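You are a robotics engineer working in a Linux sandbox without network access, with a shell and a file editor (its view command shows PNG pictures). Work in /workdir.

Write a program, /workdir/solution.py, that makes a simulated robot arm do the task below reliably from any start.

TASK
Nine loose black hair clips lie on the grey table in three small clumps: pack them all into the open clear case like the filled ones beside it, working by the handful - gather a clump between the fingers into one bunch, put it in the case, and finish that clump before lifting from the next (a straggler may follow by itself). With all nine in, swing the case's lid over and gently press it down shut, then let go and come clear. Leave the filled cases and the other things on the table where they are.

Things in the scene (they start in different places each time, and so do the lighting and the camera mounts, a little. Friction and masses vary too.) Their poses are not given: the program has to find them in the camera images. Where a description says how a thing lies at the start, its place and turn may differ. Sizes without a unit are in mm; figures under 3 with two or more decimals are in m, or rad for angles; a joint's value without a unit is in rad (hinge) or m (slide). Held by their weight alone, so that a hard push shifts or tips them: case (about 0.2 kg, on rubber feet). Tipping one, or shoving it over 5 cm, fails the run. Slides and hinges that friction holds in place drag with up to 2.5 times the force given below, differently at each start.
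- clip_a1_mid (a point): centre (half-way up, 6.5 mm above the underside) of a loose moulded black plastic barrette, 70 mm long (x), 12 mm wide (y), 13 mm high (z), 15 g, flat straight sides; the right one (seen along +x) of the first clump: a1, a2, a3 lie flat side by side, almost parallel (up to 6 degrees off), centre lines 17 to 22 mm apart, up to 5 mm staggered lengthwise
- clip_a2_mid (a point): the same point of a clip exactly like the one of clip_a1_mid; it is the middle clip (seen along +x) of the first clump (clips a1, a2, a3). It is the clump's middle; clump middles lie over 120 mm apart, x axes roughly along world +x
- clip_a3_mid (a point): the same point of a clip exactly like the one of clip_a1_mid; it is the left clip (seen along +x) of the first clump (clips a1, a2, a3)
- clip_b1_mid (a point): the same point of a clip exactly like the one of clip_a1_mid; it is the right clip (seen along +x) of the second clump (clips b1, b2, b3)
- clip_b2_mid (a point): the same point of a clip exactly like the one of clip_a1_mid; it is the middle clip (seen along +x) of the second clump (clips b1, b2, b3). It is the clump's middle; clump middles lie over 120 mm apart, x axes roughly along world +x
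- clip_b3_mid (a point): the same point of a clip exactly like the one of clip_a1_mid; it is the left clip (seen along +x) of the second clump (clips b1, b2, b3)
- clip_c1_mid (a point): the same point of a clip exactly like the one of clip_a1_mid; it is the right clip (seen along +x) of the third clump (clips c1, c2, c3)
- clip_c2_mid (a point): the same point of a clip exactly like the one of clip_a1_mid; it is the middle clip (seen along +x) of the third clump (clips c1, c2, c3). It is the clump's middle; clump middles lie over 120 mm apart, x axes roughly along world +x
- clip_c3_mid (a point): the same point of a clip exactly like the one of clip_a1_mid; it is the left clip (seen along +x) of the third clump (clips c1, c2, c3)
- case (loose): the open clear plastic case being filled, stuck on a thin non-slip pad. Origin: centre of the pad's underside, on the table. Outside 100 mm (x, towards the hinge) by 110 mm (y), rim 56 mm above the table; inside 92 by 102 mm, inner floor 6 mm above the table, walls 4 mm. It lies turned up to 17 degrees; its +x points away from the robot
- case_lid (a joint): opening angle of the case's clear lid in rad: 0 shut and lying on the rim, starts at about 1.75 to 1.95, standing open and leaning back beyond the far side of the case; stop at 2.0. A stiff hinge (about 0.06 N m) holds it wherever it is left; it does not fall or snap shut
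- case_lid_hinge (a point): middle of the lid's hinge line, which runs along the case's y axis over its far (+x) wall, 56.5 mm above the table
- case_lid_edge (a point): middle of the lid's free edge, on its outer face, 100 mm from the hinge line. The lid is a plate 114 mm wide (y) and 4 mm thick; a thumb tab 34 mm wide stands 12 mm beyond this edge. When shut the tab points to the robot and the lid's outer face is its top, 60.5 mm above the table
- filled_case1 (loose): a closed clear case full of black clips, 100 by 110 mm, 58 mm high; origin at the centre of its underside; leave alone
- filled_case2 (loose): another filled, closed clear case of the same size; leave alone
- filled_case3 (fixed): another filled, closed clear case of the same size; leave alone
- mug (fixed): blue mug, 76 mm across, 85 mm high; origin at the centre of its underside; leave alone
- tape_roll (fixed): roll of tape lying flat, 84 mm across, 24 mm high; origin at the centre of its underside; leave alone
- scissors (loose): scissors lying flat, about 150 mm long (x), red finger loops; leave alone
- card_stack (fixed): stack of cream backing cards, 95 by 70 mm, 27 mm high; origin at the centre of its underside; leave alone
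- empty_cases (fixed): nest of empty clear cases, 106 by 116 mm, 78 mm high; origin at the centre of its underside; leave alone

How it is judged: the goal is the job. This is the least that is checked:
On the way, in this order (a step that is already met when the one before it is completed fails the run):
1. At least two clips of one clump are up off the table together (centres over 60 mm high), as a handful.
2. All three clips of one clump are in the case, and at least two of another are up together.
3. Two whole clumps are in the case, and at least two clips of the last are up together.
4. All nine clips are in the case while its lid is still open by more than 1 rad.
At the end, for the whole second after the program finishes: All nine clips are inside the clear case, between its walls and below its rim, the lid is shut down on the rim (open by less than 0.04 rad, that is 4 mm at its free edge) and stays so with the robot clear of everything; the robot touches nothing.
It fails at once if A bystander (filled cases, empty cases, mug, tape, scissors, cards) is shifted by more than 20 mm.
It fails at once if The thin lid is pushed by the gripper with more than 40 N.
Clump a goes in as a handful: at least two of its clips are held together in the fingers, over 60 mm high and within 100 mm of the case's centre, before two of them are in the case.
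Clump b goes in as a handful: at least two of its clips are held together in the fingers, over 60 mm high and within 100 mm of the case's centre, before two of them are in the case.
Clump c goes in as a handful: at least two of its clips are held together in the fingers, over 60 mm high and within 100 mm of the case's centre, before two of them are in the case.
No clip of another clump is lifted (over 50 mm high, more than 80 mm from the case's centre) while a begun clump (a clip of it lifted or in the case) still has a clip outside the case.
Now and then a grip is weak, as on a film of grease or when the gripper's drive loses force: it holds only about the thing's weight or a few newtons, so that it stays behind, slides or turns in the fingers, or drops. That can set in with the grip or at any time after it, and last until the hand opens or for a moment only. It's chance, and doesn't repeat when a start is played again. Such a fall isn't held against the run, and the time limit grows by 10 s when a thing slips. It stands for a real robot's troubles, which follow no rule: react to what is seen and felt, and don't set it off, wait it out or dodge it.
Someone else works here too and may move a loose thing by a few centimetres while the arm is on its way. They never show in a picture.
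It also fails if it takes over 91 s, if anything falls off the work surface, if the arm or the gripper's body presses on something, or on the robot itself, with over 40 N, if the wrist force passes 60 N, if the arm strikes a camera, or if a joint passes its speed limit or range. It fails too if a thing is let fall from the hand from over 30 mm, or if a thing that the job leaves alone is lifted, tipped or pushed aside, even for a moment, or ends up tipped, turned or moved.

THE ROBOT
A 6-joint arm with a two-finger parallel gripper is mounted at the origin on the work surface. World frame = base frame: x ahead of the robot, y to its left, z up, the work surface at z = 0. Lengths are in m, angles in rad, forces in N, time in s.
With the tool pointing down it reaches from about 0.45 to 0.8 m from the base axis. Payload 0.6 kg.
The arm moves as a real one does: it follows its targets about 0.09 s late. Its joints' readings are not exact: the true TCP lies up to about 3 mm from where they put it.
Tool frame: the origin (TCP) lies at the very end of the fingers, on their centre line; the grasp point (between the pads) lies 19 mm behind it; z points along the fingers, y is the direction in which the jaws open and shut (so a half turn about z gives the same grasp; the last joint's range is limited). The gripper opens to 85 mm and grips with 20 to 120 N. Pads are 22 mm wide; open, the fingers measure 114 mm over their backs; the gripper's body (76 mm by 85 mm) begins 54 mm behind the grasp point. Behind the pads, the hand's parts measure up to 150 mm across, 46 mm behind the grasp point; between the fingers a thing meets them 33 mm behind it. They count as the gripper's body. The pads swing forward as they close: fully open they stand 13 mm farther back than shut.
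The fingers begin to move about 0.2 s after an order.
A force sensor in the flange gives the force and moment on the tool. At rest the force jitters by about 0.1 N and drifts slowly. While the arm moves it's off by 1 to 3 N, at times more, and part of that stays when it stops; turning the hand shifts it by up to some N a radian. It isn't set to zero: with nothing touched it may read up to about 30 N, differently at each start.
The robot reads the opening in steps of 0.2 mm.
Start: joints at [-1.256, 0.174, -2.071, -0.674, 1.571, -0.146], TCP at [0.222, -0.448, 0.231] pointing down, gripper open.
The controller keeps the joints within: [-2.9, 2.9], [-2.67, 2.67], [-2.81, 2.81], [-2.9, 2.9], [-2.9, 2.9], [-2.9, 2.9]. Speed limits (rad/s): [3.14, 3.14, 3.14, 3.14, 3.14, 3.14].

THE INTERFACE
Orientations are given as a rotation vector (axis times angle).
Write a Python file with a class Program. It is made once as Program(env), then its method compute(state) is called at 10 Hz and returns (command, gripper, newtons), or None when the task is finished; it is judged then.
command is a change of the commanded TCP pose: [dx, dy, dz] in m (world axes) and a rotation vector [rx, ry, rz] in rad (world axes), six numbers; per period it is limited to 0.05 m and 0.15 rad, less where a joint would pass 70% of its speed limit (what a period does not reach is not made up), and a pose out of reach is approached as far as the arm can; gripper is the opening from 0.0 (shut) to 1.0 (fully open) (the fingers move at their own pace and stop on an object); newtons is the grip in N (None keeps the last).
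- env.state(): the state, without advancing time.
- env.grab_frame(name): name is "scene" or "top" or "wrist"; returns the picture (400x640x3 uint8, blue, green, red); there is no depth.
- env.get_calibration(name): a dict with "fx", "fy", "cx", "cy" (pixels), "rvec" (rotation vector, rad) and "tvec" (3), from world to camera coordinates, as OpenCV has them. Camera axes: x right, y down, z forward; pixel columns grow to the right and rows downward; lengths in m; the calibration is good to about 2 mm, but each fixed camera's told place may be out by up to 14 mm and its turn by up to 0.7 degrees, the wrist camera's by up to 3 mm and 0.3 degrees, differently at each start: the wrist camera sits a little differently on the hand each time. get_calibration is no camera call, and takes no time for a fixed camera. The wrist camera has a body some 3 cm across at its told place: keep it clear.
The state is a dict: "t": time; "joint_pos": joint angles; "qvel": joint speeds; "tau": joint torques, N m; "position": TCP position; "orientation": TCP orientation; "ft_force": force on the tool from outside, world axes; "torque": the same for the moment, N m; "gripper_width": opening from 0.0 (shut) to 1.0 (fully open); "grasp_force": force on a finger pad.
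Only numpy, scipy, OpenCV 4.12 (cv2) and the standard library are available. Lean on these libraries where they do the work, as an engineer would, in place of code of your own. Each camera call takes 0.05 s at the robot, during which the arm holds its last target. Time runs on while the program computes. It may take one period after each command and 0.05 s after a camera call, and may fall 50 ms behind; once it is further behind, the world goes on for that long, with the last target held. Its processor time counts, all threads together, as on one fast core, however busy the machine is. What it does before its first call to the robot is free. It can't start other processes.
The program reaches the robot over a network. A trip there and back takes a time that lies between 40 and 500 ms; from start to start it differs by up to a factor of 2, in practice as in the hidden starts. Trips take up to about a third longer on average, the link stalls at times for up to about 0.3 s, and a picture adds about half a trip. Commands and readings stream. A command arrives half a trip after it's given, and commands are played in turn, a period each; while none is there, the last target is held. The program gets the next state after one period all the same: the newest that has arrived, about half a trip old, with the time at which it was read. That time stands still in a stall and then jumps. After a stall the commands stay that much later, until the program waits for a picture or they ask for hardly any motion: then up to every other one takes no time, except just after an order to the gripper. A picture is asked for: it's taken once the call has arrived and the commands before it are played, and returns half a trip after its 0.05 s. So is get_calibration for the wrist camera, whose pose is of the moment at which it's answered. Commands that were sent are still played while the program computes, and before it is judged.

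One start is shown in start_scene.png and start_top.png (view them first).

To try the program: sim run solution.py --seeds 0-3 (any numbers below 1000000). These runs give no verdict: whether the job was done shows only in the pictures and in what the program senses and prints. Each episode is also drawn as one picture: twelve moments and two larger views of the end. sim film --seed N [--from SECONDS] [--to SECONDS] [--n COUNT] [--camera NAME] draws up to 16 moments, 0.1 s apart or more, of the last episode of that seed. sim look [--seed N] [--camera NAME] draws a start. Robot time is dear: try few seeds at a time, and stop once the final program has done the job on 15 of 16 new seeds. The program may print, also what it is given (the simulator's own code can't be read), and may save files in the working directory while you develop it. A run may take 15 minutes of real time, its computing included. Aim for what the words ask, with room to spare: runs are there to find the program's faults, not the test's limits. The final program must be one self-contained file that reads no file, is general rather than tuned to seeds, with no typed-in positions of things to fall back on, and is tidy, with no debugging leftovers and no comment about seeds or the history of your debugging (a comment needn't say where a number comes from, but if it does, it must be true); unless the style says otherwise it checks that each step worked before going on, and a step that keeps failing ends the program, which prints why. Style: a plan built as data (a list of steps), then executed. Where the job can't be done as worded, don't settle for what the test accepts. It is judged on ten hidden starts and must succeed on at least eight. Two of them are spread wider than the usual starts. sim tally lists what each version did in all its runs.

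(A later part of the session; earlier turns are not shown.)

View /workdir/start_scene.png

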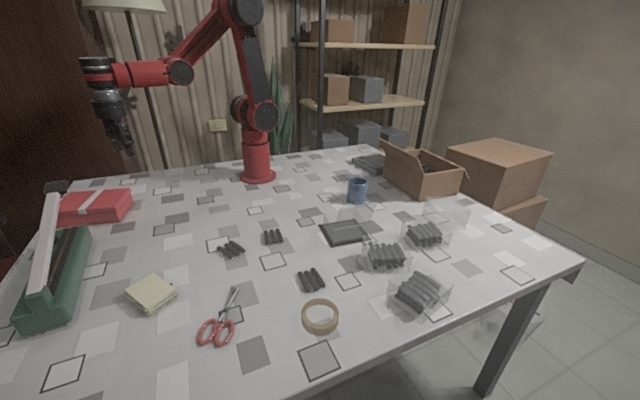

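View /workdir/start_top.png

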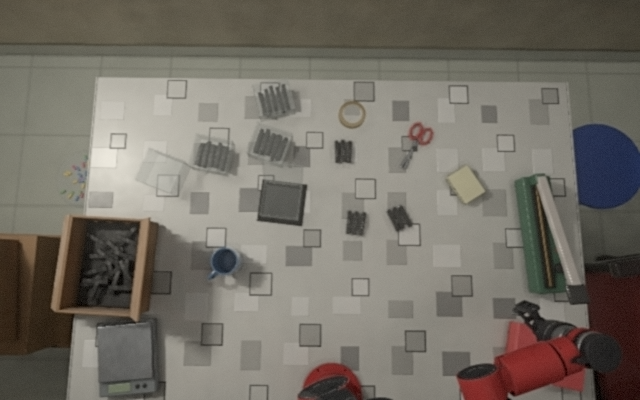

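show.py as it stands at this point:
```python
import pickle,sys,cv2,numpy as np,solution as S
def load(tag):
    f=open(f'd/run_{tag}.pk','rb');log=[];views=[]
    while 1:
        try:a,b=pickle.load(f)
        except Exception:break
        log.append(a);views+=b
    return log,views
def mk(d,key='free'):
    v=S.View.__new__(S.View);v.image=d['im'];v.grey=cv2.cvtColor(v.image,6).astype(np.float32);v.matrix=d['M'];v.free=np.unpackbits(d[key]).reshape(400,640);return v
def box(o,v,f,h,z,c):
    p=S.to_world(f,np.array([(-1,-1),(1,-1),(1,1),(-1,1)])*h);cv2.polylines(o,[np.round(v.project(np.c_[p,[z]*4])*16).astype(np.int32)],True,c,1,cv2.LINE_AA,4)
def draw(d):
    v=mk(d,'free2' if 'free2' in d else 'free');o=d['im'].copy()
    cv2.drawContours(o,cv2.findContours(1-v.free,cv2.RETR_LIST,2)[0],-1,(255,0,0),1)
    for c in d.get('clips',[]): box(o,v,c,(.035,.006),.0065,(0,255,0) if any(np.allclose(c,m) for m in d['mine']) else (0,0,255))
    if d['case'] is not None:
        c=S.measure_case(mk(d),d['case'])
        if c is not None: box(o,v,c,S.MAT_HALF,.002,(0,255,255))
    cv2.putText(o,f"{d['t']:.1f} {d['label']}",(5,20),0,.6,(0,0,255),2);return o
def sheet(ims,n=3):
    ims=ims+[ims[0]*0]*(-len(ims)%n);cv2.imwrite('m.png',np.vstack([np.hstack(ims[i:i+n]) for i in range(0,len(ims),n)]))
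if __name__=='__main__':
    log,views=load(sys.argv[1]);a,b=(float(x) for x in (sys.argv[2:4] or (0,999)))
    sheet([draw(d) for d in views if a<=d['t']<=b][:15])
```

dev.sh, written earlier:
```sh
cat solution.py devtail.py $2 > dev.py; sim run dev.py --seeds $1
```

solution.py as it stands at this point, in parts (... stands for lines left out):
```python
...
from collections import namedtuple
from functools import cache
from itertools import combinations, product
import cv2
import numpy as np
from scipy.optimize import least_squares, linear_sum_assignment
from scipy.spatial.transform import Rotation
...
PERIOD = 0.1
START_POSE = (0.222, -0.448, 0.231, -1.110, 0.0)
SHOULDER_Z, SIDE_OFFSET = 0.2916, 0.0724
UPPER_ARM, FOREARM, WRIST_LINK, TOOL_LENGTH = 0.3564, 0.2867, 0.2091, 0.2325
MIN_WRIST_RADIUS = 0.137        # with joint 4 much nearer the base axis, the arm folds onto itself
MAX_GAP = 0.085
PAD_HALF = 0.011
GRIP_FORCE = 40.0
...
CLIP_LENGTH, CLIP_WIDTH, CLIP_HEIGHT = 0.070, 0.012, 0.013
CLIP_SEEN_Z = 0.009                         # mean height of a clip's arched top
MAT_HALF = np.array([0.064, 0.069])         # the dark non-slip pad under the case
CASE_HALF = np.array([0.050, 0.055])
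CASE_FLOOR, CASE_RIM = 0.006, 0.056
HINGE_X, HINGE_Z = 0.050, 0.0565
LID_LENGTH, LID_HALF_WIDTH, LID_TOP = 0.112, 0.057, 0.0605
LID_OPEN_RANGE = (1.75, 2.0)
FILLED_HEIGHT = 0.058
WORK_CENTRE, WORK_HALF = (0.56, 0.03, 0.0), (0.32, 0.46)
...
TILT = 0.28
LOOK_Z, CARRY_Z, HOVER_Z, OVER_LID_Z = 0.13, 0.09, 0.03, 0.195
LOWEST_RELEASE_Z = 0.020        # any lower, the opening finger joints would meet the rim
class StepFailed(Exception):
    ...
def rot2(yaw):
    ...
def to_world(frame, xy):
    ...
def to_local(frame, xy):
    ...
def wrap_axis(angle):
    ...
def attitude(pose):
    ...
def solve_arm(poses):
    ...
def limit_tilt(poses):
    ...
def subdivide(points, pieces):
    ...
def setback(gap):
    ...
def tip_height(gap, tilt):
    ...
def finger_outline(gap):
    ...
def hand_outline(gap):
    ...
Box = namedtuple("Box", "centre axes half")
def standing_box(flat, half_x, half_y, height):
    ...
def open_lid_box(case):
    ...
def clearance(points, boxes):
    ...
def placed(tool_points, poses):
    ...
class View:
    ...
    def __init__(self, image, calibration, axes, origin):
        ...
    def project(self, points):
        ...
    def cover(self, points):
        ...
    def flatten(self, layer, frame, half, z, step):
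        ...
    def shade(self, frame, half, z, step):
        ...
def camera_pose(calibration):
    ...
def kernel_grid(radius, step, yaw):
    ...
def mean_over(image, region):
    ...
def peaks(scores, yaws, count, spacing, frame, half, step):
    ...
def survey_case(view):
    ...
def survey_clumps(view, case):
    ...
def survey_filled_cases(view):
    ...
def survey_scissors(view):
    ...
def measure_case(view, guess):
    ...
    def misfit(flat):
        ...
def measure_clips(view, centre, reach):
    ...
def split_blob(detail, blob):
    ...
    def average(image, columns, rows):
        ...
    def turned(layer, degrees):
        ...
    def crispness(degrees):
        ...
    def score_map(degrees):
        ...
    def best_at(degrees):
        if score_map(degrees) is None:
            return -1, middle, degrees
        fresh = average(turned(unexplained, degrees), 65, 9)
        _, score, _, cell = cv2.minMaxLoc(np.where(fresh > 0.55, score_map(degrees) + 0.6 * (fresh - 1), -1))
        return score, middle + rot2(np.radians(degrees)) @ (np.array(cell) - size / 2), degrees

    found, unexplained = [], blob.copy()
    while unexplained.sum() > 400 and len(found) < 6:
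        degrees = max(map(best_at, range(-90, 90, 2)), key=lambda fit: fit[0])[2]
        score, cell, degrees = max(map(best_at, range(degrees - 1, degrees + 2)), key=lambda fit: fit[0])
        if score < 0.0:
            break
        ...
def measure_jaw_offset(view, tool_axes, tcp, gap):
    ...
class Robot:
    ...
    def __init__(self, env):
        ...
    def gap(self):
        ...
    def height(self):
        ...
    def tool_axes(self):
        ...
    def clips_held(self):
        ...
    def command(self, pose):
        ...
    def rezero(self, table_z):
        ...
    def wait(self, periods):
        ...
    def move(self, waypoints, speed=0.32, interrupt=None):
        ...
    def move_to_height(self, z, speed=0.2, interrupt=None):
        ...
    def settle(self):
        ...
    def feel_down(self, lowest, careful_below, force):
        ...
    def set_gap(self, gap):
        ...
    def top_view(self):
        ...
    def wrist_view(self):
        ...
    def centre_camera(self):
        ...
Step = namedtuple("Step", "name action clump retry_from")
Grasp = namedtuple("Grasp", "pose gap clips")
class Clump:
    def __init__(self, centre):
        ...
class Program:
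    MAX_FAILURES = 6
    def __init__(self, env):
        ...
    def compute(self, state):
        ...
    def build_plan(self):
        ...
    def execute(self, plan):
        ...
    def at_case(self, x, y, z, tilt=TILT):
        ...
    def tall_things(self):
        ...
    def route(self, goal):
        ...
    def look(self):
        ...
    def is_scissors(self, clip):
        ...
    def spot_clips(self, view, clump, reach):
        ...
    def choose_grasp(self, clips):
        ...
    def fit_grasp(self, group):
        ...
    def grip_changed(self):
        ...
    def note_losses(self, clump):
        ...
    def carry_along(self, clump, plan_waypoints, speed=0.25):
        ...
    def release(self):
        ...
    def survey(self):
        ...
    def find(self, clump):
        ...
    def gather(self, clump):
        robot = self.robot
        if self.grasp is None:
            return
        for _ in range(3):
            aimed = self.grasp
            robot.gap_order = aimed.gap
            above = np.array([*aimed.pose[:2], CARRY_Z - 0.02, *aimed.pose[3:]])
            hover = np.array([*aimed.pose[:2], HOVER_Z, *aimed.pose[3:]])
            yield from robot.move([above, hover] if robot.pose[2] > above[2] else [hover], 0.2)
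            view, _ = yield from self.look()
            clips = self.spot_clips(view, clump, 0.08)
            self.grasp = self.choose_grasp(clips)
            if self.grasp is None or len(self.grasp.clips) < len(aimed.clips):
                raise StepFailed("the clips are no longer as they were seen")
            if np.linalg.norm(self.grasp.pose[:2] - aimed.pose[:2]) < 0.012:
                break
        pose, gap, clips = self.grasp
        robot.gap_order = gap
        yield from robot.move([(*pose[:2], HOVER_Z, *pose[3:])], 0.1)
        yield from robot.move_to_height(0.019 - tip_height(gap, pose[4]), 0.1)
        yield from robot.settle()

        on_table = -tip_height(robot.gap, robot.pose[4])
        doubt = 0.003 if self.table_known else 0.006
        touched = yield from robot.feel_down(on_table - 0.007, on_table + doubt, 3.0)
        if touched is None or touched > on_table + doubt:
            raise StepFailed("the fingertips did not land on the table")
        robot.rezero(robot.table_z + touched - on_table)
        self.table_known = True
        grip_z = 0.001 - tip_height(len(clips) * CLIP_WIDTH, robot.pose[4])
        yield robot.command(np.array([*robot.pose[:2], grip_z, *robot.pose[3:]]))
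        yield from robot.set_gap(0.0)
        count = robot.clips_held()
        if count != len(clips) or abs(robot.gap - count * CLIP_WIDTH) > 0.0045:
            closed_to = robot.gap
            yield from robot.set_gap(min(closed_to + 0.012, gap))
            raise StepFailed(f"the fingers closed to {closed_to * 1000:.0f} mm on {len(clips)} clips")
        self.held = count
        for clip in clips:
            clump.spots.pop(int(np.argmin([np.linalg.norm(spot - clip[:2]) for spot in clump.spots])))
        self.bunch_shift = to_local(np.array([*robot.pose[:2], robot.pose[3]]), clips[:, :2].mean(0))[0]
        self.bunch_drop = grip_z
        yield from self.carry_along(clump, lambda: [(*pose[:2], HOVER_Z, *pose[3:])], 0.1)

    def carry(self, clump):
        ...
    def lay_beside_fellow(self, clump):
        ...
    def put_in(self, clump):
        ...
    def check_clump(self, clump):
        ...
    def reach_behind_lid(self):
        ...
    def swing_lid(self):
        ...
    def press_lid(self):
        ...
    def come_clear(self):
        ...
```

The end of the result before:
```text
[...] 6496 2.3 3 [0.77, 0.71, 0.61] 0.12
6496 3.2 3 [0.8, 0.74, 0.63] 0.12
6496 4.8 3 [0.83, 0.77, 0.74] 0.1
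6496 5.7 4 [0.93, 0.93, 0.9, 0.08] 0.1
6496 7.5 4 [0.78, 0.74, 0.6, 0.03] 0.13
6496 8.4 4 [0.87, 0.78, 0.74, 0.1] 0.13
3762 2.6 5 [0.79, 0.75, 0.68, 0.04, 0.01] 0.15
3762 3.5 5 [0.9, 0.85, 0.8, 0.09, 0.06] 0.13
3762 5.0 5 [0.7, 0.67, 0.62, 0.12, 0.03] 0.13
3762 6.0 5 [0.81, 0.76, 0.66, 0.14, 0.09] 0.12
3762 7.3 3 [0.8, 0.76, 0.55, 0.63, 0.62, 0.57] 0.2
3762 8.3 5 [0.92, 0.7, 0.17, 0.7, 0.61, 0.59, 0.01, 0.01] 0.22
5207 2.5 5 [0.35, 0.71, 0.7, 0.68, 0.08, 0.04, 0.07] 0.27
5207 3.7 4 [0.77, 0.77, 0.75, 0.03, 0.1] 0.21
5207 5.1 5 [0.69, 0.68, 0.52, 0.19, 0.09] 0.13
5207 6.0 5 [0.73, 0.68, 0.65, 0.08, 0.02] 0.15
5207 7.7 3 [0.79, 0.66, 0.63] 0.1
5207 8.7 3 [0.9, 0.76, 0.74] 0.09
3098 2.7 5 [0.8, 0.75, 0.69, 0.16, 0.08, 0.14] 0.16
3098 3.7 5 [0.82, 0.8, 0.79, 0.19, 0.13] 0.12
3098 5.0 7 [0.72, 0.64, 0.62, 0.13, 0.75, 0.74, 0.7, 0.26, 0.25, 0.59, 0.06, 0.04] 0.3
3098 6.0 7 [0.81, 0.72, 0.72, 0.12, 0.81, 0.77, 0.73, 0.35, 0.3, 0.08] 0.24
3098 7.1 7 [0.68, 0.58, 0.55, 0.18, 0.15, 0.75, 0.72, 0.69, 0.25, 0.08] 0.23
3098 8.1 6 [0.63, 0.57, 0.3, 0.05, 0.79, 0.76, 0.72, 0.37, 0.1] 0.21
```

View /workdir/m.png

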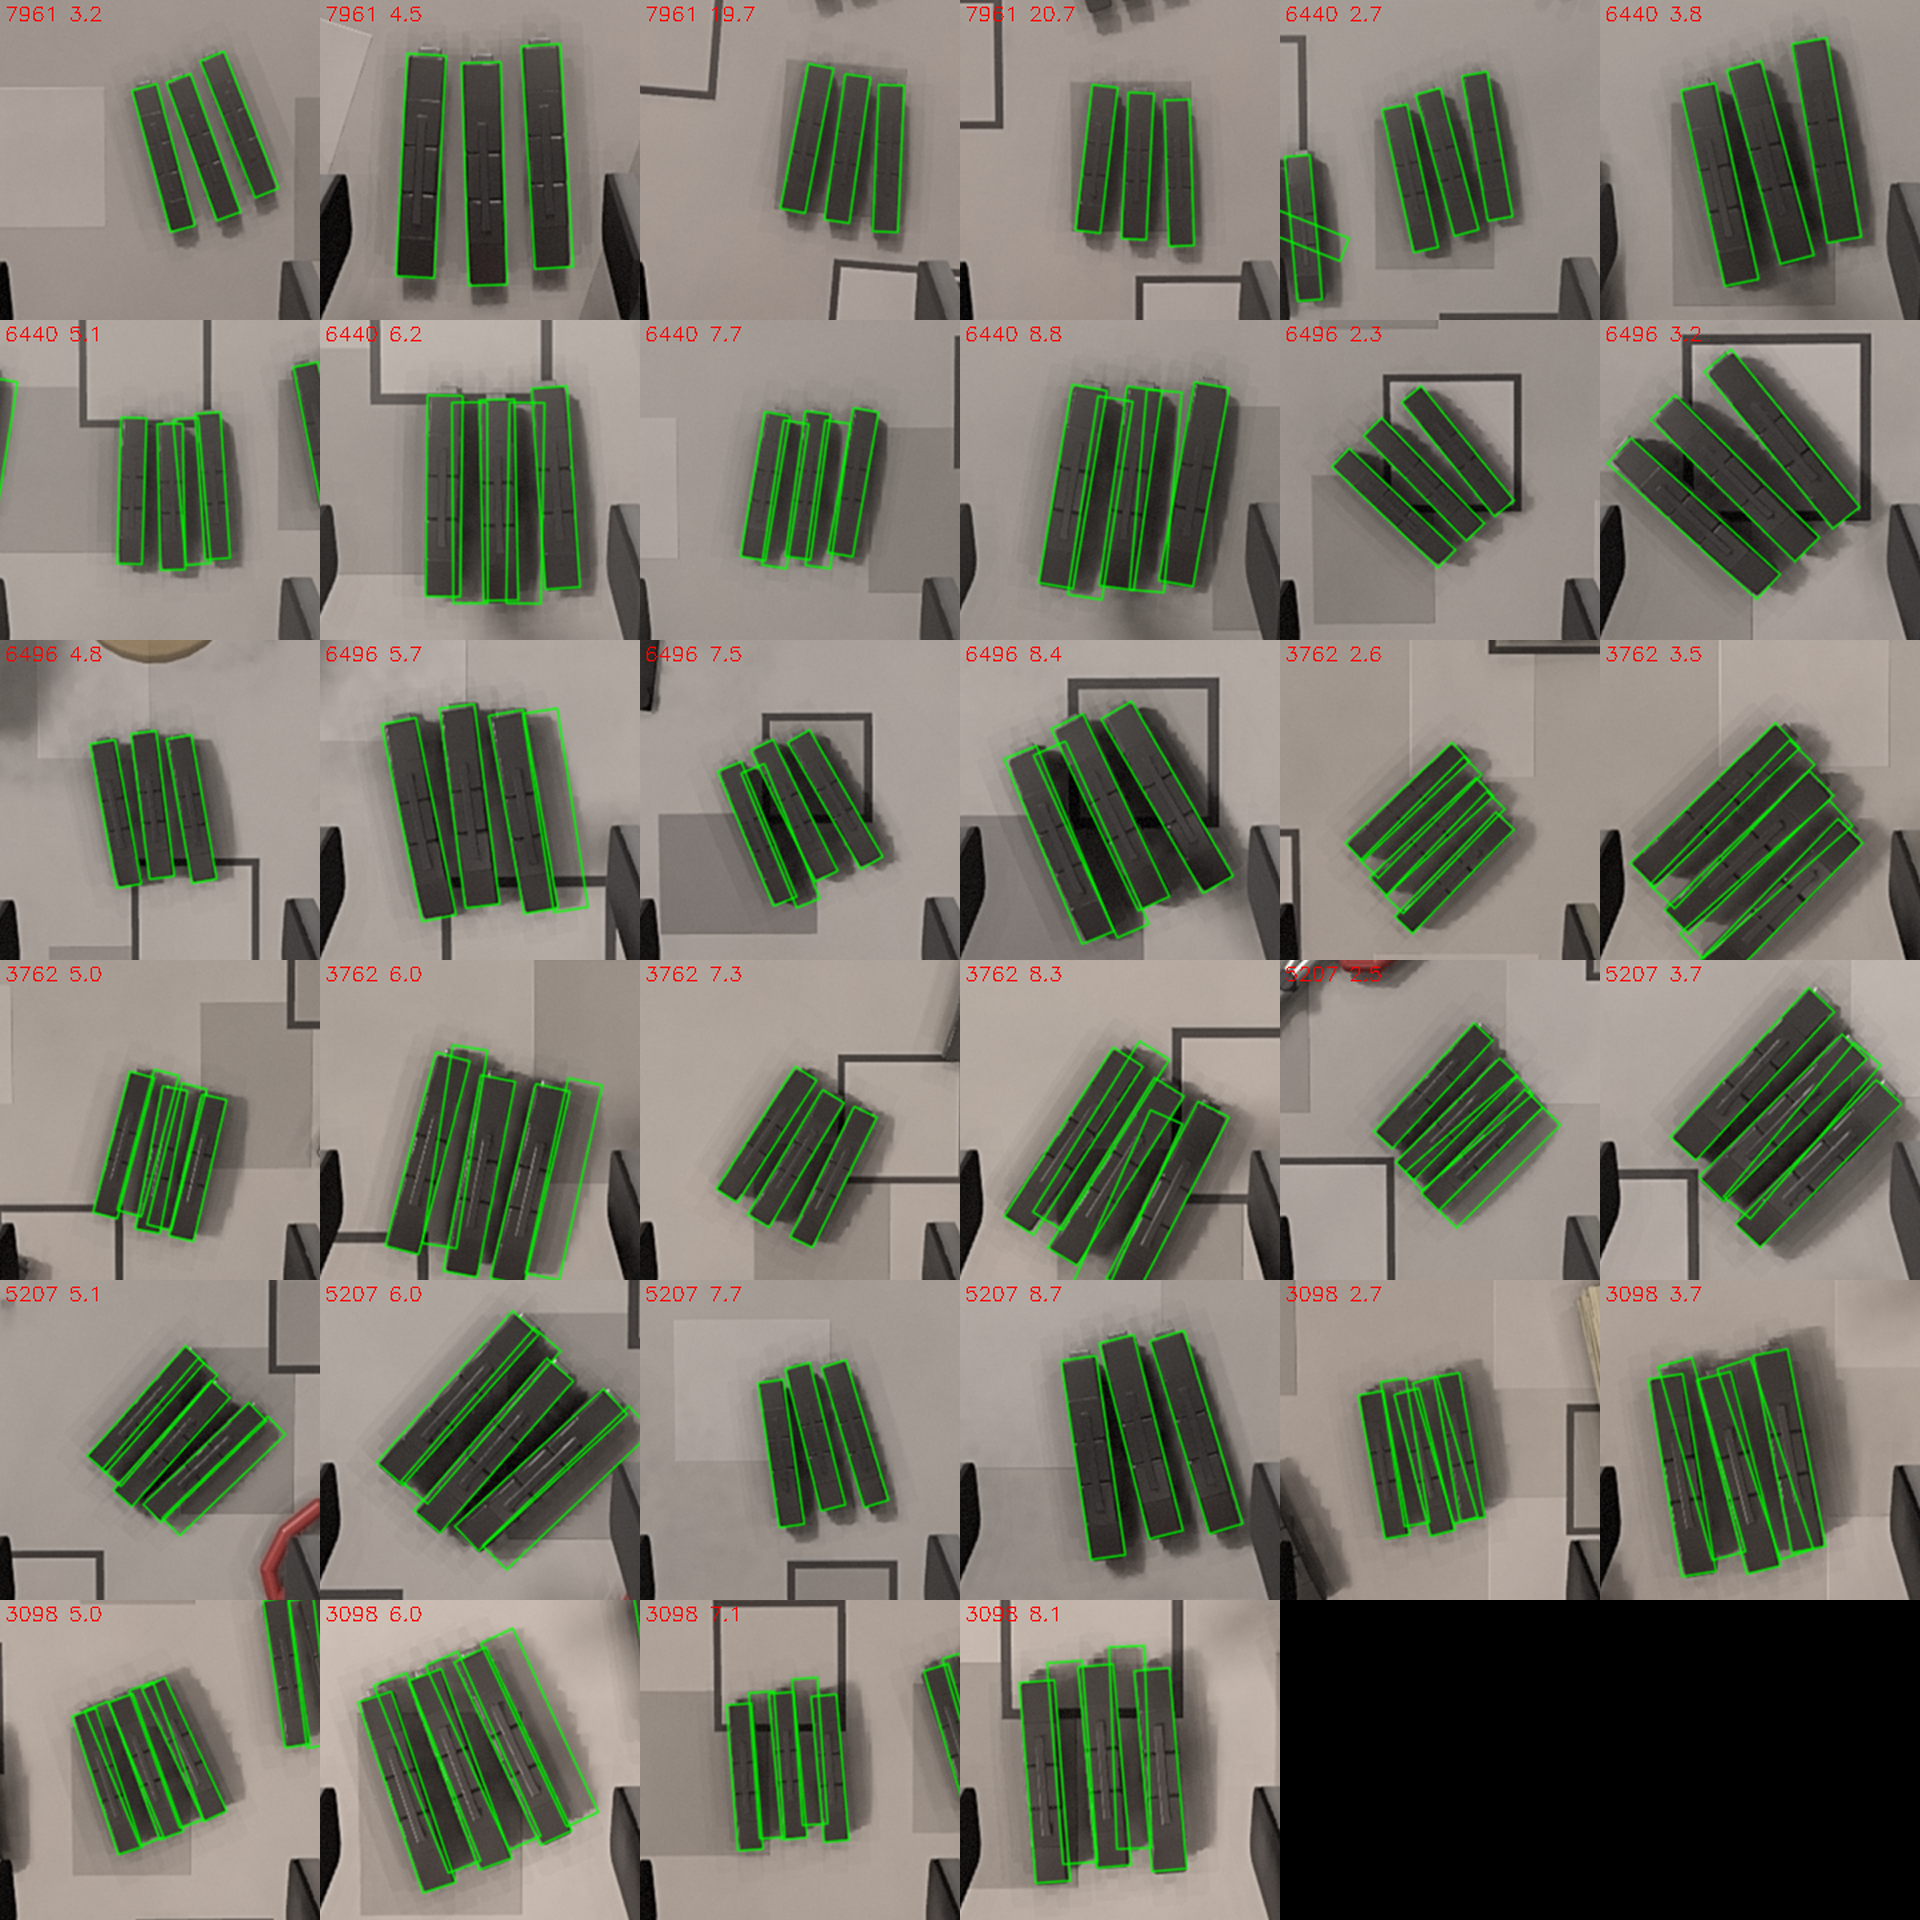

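```bash
cd /workdir; python3 - <<'E'
s=open('solution.py').read()
s=s.replace("if score < 0.0:\n","if score < (0.22 if len(found) < 3 else 0.45):\n")
s=s.replace("""            above = np.array([*aimed.pose[:2], CARRY_Z - 0.02, *aimed.pose[3:]])
            hover = np.array([*aimed.pose[:2], HOVER_Z, *aimed.pose[3:]])
""","""            viewpoint = to_world(aimed.pose[[0, 1, 3]], (-0.012, 0))
            above, hover = (np.array([*viewpoint, z, *aimed.pose[3:]]) for z in (CARRY_Z - 0.02, HOVER_Z))
""")
s=s.replace("""        yield from robot.move([(*pose[:2], HOVER_Z, *pose[3:])], 0.1)
        yield from robot.move_to_height(0.019 - tip_height(gap, pose[4]), 0.1)
""","""        yield from robot.move([(*pose[:2], 0.018 - tip_height(gap, pose[4]), *pose[3:])], 0.1)
""")
open('solution.py','w').write(s)
E
bash dev.sh 1,6
```

```text
seed 1: ran (57.53 s, 0.57 s of it while the program computed)
  peaks (forces smoothed over 0.04 s; joint_speed as a share of its limit): {'wrist_N': 16.91, 'joint_speed': 0.43}
  printed:
    tag 7961
    [0.0-0.5] survey the table gap=84.9 case=[0.396 0.246 0.1  ]
    [0.5-3.1] find the clips gap=70.0 case=[0.396 0.246 0.1  ] grasp=[ 0.5575  0.018  -0.0038  0.3317  0.28  ] 0.068 n=3
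       feel [-0.0105  0.0025  3.    ] -0.0064 table 0.0
    [3.1-8.6] gather a handful gap=34.5 case=[0.396 0.246 0.1  ] grasp=[ 0.5579  0.0177 -0.0035  0.3258  0.28  ] 0.066 n=3
    [8.6-12.1] carry it over the case gap=34.5 case=[0.4048 0.228  0.0861]
       feel [0.02 0.   3.  ] None table -0.0029
    [12.1-15.4] put it in gap=40.5 case=[0.4048 0.228  0.0861]
    [15.4-17.7] find the clips gap=70.0 case=[0.4048 0.228  0.0861] grasp=[ 0.5424 -0.1997 -0.0038 -0.0408  0.28  ] 0.068 n=3
       feel [-0.0112 -0.0012  3.    ] -0.0042 table -0.0029
    [17.7-22.9] gather a handful gap=34.3 case=[0.4048 0.228  0.0861] grasp=[ 0.5427 -0.1993 -0.0042 -0.0407  0.28  ] 0.069 n=3
    [22.9-27.1] carry it over the case gap=34.3 case=[0.4045 0.2279 0.0901]
       feel [0.024 0.    3.   ] None table -0.0029
    [27.1-30.5] put it in gap=40.3 case=[0.4045 0.2279 0.0901]
    [30.5-33.0] find the clips gap=70.0 case=[0.4045 0.2279 0.0901] grasp=[ 0.656  -0.1901 -0.0036  0.2676  0.28  ] 0.067 n=3
       feel [-0.0106 -0.0006  3.    ] -0.0037 table -0.0029
    [33.0-38.2] gather a handful gap=34.5 case=[0.4045 0.2279 0.0901] grasp=[ 0.6565 -0.1908 -0.0036  0.2676  0.28  ] 0.067 n=3
    [38.2-42.9] carry it over the case gap=34.5 case=[0.4047 0.228  0.0868]
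       feel [0.037 0.    3.   ] None table -0.0031
    [42.9-46.0] put it in gap=40.5 case=[0.4047 0.228  0.0868]
    [46.0-49.3] get behind the lid gap=0.0 case=[0.4039 0.2277 0.0937]
    [49.3-52.6] swing the lid over gap=-0.0 case=[0.4039 0.2277 0.0937]
       feel [0.0545 0.0675 5.    ] 0.0621 table -0.0031
    [52.6-54.7] press the lid shut gap=0.0 case=[0.4039 0.2277 0.0937]
    [54.7-56.1] come clear gap=0.0 case=[0.4039 0.2277 0.0937]
    56.1 s: 9 clips packed and the lid shut.
seed 6: ran (73.1 s, 1.22 s of it while the program computed)
  peaks (forces smoothed over 0.04 s; joint_speed as a share of its limit): {'wrist_N': 33.37, 'joint_speed': 0.44}
  printed:
    tag 3098
    [0.0-0.5] survey the table gap=84.9 case=[0.496 0.11  0.2  ]
    [0.5-2.8] find the clips gap=70.0 case=[0.496 0.11  0.2  ] grasp=[ 0.5418 -0.1056 -0.0035  0.0814  0.28  ] 0.066 n=3
       feel [-0.0107  0.0023  3.    ] -0.0065 table 0.0
    [2.8-8.8] gather a handful gap=34.5 case=[0.496 0.11  0.2  ] grasp=[ 0.5428 -0.106  -0.0037  0.0814  0.28  ] 0.067 n=3
    [8.8-12.6] carry it over the case gap=34.5 case=[0.4832 0.1117 0.2301]
       feel [0.02 0.   3.  ] 0.0394 table -0.0028
    [12.6-17.1] put it in gap=40.5 case=[0.4832 0.1117 0.2301]
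    [17.1-19.9] find the clips gap=70.0 case=[0.4832 0.1117 0.2301] grasp=[ 0.5647 -0.2045 -0.0039  0.3665  0.28  ] 0.068 n=3
       feel [-0.0108 -0.0008  3.    ] -0.0039 table -0.0028
    [19.9-25.3] gather a handful gap=34.3 case=[0.4832 0.1117 0.2301] grasp=[ 0.5647 -0.2051 -0.0039  0.3665  0.28  ] 0.068 n=3
    [25.3-29.7] carry it over the case gap=34.3 case=[0.4823 0.1113 0.2296]
       feel [0.024 0.    3.   ] 0.0334 table -0.0028
    [29.7-34.8] put it in gap=40.5 case=[0.4823 0.1113 0.2296]
    [34.8-37.7] find the clips gap=70.0 case=[0.4823 0.1113 0.2296] grasp=[ 0.6123 -0.2898 -0.003   0.2036  0.28  ] 0.065 n=3
       feel [-0.0101 -0.0001  3.    ] -0.0034 table -0.0028
    [37.7-42.9] gather a handful gap=34.5 case=[0.4823 0.1113 0.2296] grasp=[ 0.6129 -0.2902 -0.0031  0.1978  0.28  ] 0.065 n=3
    [42.9-47.7] carry it over the case gap=34.5 case=[0.474  0.1062 0.2483]
       feel [0.037 0.    3.   ] 0.0497 table -0.0031
    [47.7-52.1] put it in gap=40.5 case=[0.474  0.1062 0.2483]
    [52.1-56.1] get behind the lid gap=0.0 case=[0.4857 0.1104 0.2527]
    [56.1-59.6] swing the lid over gap=0.0 case=[0.4857 0.1104 0.2527]
       feel [0.0545 0.0675 5.    ] 0.0713 table -0.0031
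    [59.6-60.5] press the lid shut gap=-0.0 case=[0.4857 0.1104 0.2527]
    60.5 s, press the lid shut: the lid stops 11 mm short
    [60.5-62.2] get behind the lid gap=0.0 case=[0.4857 0.1104 0.2527]
    62.2 s, get behind the lid: the case is not to be seen
    [62.2-64.1] get behind the lid gap=0.0 case=[0.4857 0.1104 0.2527]
    64.1 s, get behind the lid: the case is not to be seen
    [64.1-65.9] get behind the lid gap=0.0 case=[0.4857 0.1104 0.2527]
    65.9 s, get behind the lid: the case is not to be seen
    [65.9-67.7] get behind the lid gap=0.0 case=[0.4857 0.1104 0.2527]
    67.7 s, get behind the lid: the case is not to be seen
    [67.7-69.5] get behind the lid gap=0.0 case=[0.4857 0.1104 0.2527]
    69.5 s, get behind the lid: the case is not to be seen
    [69.5-71.3] get behind the lid gap=0.0 case=[0.4857 0.1104 0.2527]
    71.3 s, get behind the lid: the case is not to be seen
    Giving up: 'get behind the lid' keeps failing.
seed 1 drawn, picture: /workdir/pics/film_12_1.png
seed 6 drawn, picture: /workdir/pics/film_12_6.png
2 run
```

View /workdir/pics/film_12_1.png

```bash
cd /workdir; python3 show.py 3098 8 63; sim film --seed 6 --from 12.5 --to 17 --n 12 --camera wrist; cat > tl.py <<'E'
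from show import *
np.set_printoptions(precision=4,suppress=True,linewidth=200)
log,_=load(sys.argv[1]);a,b=map(float,sys.argv[2:4]);f0=None
for st,p,l,tz in log:
    if a<=st['t']<=b:
        if f0 is None:f0=st['ft_force'];m0=st['torque']
        print(f"{st['t']:.2f}",p,np.round((st['position']-[0,0,tz]-p[:3])*1e3,1),np.round(st['ft_force']-f0,1),np.round(st['torque']-m0,2),round(st['gripper_width']*85,1),round(st['grasp_force'],1))
E
python3 tl.py 3098 12.6 16.5
```

View /workdir/m.png

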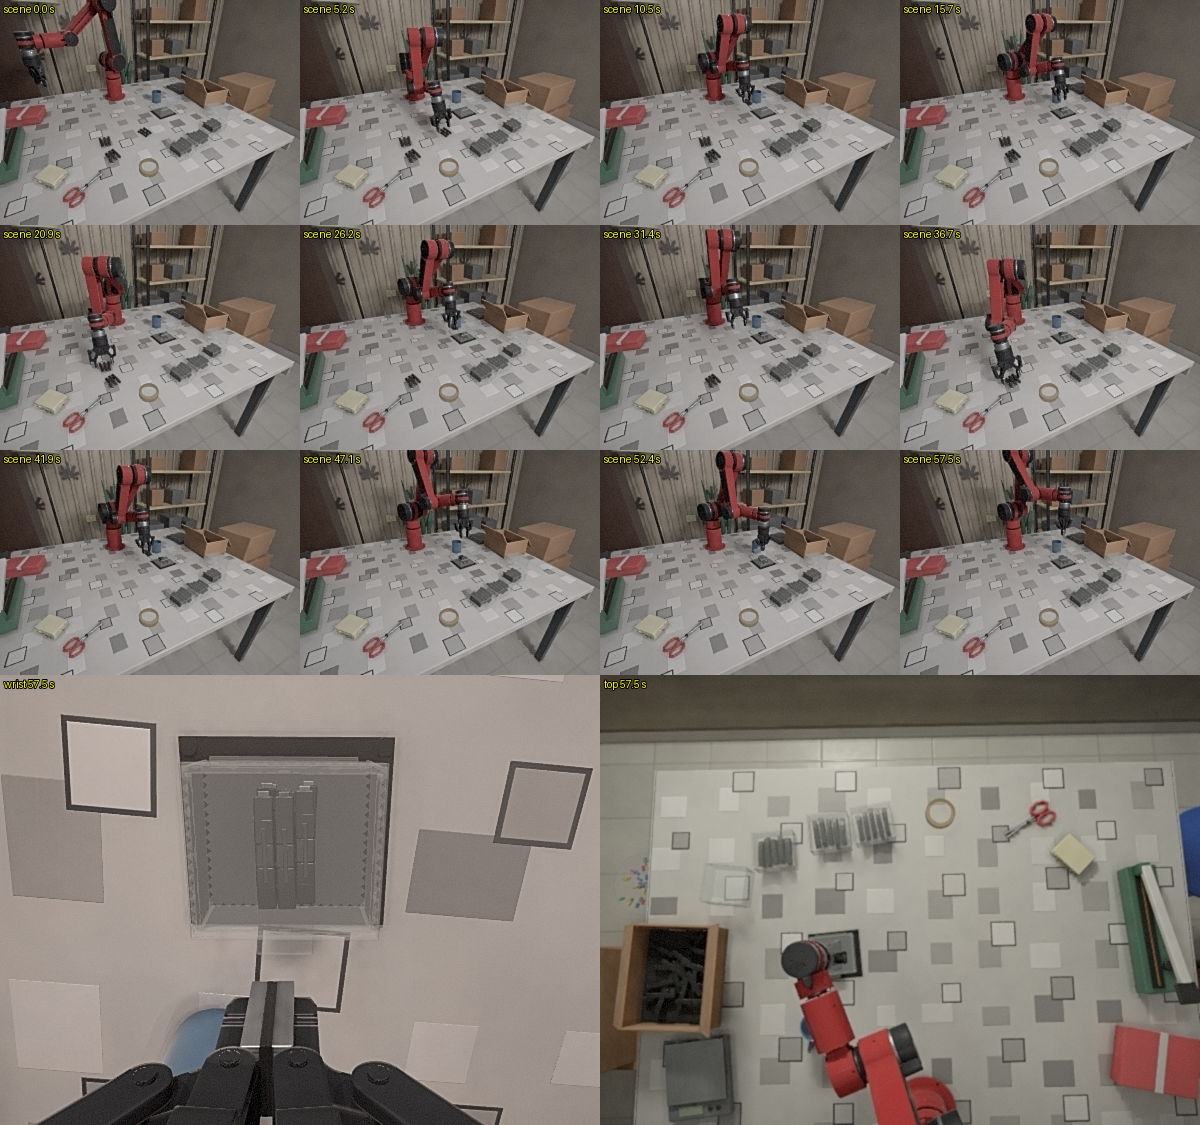

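```text
picture: /workdir/pics/part_0_6.png
12.71 [0.4754 0.1088 0.112  0.2374 0.28  ] [-1.1 -0.7  8.5] [0. 0. 0.] [0. 0. 0.] 34.5 43.9
12.81 [0.4766 0.1094 0.104  0.2356 0.28  ] [-2.5 -1.2 15.1] [-0.4  0.2 -0.1] [ 0.   -0.   -0.01] 34.5 43.8
12.90 [0.4778 0.1099 0.096  0.2338 0.28  ] [-3.3 -1.7 19.6] [-0.6  0.7 -0.1] [ 0.01 -0.   -0.  ] 34.5 43.9
13.01 [0.4791 0.1105 0.088  0.2319 0.28  ] [-3.2 -1.7 20.7] [-0.8  0.  -0.4] [ 0.02  0.01 -0.01] 34.5 43.9
13.11 [0.4799 0.1108 0.0827 0.2307 0.28  ] [-3.  -1.6 17.6] [-0.3  0.   0.2] [ 0.01  0.02 -0.02] 34.5 43.8
13.21 [0.4803 0.111  0.08   0.2301 0.28  ] [-2.2 -1.2 12.1] [ 0.5  0.4 -0.5] [ 0.    0.01 -0.01] 34.5 43.8
13.31 [0.4803 0.111  0.0774 0.2301 0.28  ] [-1.5 -0.8  7.5] [-0.3 -0.7 -0.8] [ 0.    0.03 -0.01] 34.5 43.8
13.40 [0.4803 0.111  0.0723 0.2301 0.28  ] [-0.8 -0.4  8.9] [-0.3  0.1 -1.1] [ 0.01  0.03 -0.02] 34.5 43.8
13.50 [0.4803 0.111  0.0647 0.2301 0.28  ] [-0.1 -0.2 14.6] [-0.6  0.2 -0.4] [ 0.02  0.01 -0.01] 34.5 43.8
13.61 [0.4803 0.111  0.057  0.2301 0.28  ] [ 0.3 -0.  19. ] [-0.1  0.5  0.2] [ 0.01  0.   -0.02] 34.5 43.9
13.71 [0.4803 0.111  0.0493 0.2301 0.28  ] [ 0.4 -0.  20.4] [-0.4  0.1 -0.4] [ 0.01 -0.01 -0.02] 34.5 43.9
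13.81 [0.4803 0.111  0.0417 0.2301 0.28  ] [ 0.  -0.1 19.9] [ 0.   0.1 -0.1] [ 0.01  0.03 -0.02] 34.5 43.8
13.91 [0.4803 0.111  0.0366 0.2301 0.28  ] [ 2.2  0.2 21.5] [-7.4 -1.5 20.5] [-0.06  0.74  0.01] 34.5 47.0
14.00 [0.4803 0.111  0.034  0.2301 0.28  ] [ 4.2  0.6 19. ] [-4.4  0.8 21.9] [0.25 0.01 0.05] 34.5 49.7
14.11 [0.4803 0.111  0.034  0.2301 0.28  ] [ 5.4  0.9 13.1] [-5.4  1.1 27.6] [0.35 0.11 0.05] 34.5 53.4
14.20 [0.4803 0.111  0.034  0.2301 0.28  ] [ 6.1  0.8 10.2] [-3.3  1.1 29.8] [ 0.32 -0.22  0.04] 34.5 55.6
14.30 [0.4803 0.111  0.034  0.2301 0.28  ] [6.7 0.8 9.1] [-2.1  1.  29.8] [ 0.34 -0.54  0.01] 34.5 56.1
14.39 [0.4803 0.111  0.034  0.2301 0.28  ] [6.8 0.8 9.1] [-2.2  1.2 29.1] [ 0.32 -0.43  0.02] 34.5 55.9
14.51 [0.4803 0.111  0.034  0.2301 0.28  ] [6.8 0.8 9.1] [-2.4  1.1 29.4] [ 0.28 -0.44 -0.  ] 34.5 56.1
14.59 [0.4803 0.111  0.034  0.2301 0.28  ] [6.8 0.8 9.1] [-2.1  1.1 29.5] [ 0.29 -0.43  0.  ] 34.5 56.0
14.59 [0.4803 0.111  0.034  0.2301 0.28  ] [6.8 0.8 9.1] [-2.1  1.1 29.5] [ 0.29 -0.43  0.  ] 34.5 56.0
14.59 [0.4803 0.111  0.034  0.2301 0.28  ] [6.8 0.8 9.1] [-2.1  1.1 29.5] [ 0.29 -0.43  0.  ] 34.5 56.0
14.89 [0.4803 0.111  0.034  0.2301 0.28  ] [6.8 0.8 9.1] [-2.6  0.8 29.4] [ 0.27 -0.42  0.  ] 34.5 56.0
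14.99 [0.4803 0.111  0.034  0.2301 0.28  ] [6.8 0.8 9.1] [-2.4  1.  29.4] [ 0.28 -0.43  0.01] 34.5 56.0
15.11 [0.4803 0.111  0.034  0.2301 0.28  ] [6.8 0.8 9.1] [-2.7  1.2 29.3] [ 0.28 -0.43  0.  ] 34.5 56.0
15.21 [0.4871 0.1118 0.0401 0.2308 0.3092] [0. 0. 3.] [-2.4  0.5 29.3] [ 0.27 -0.42  0.  ] 34.5 56.0
15.31 [0.4871 0.1118 0.0381 0.2308 0.3092] [0. 0. 5.] [-2.3  0.6 29.6] [ 0.28 -0.43  0.  ] 34.5 56.0
15.41 [0.4871 0.1118 0.0381 0.2308 0.3092] [ 0. -0.  5.] [-2.6  1.  29.6] [ 0.28 -0.37  0.  ] 34.5 56.0
15.51 [0.4871 0.1118 0.0369 0.2308 0.3092] [0.5 0.  5. ] [-1.5  0.8 30.7] [ 0.28 -0.58  0.03] 34.5 57.0
15.60 [0.4871 0.1118 0.0351 0.2308 0.3092] [0.9 0.1 5. ] [ 1.2  1.3 28.4] [ 0.29 -1.1   0.02] 34.5 57.9
15.71 [0.4871 0.1118 0.0394 0.2308 0.3092] [1. 0. 0.] [-2.7  0.7 34.1] [ 0.29 -0.52  0.03] 34.5 59.2
15.81 [0.4871 0.1118 0.0404 0.2308 0.3092] [ 1.6  0.1 -1.3] [ 0.6  1.1 32. ] [ 0.4  -0.95  0.04] 34.5 58.7
15.90 [0.4871 0.1118 0.0414 0.2308 0.3092] [ 1.8  0.1 -3.7] [ 4.4  1.3 26.9] [ 0.43 -1.54  0.  ] 34.5 58.9
16.01 [0.4871 0.1118 0.0424 0.2308 0.3092] [ 1.5  0.  -5. ] [ 7.6  1.6 19.6] [ 0.44 -1.84  0.  ] 34.5 58.5
16.11 [0.4871 0.1118 0.0424 0.2308 0.3092] [ 0.2 -0.2 -4.6] [ 6.   1.4 15.5] [ 0.26 -1.52 -0.02] 34.5 57.9
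16.21 [0.4871 0.1118 0.0424 0.2308 0.3092] [-0.6 -0.4 -4.4] [ 5.9  0.5 13.7] [ 0.14 -1.39 -0.04] 34.5 57.6
16.31 [0.4871 0.1118 0.0424 0.2308 0.3092] [-1.2 -0.5 -4.2] [ 5.   0.1 11.6] [ 0.06 -1.25 -0.05] 34.5 57.4
16.41 [0.4871 0.1118 0.0424 0.2308 0.3092] [-1.5 -0.6 -4.2] [ 4.8  0.1 11.1] [ 0.05 -1.22 -0.04] 34.5 57.3
16.50 [0.4871 0.1118 0.0424 0.2308 0.3092] [-2.8 -0.6 -5.7] [1.2 0.8 1. ] [ 0.05 -0.14 -0.01] 38.1 0.0
```

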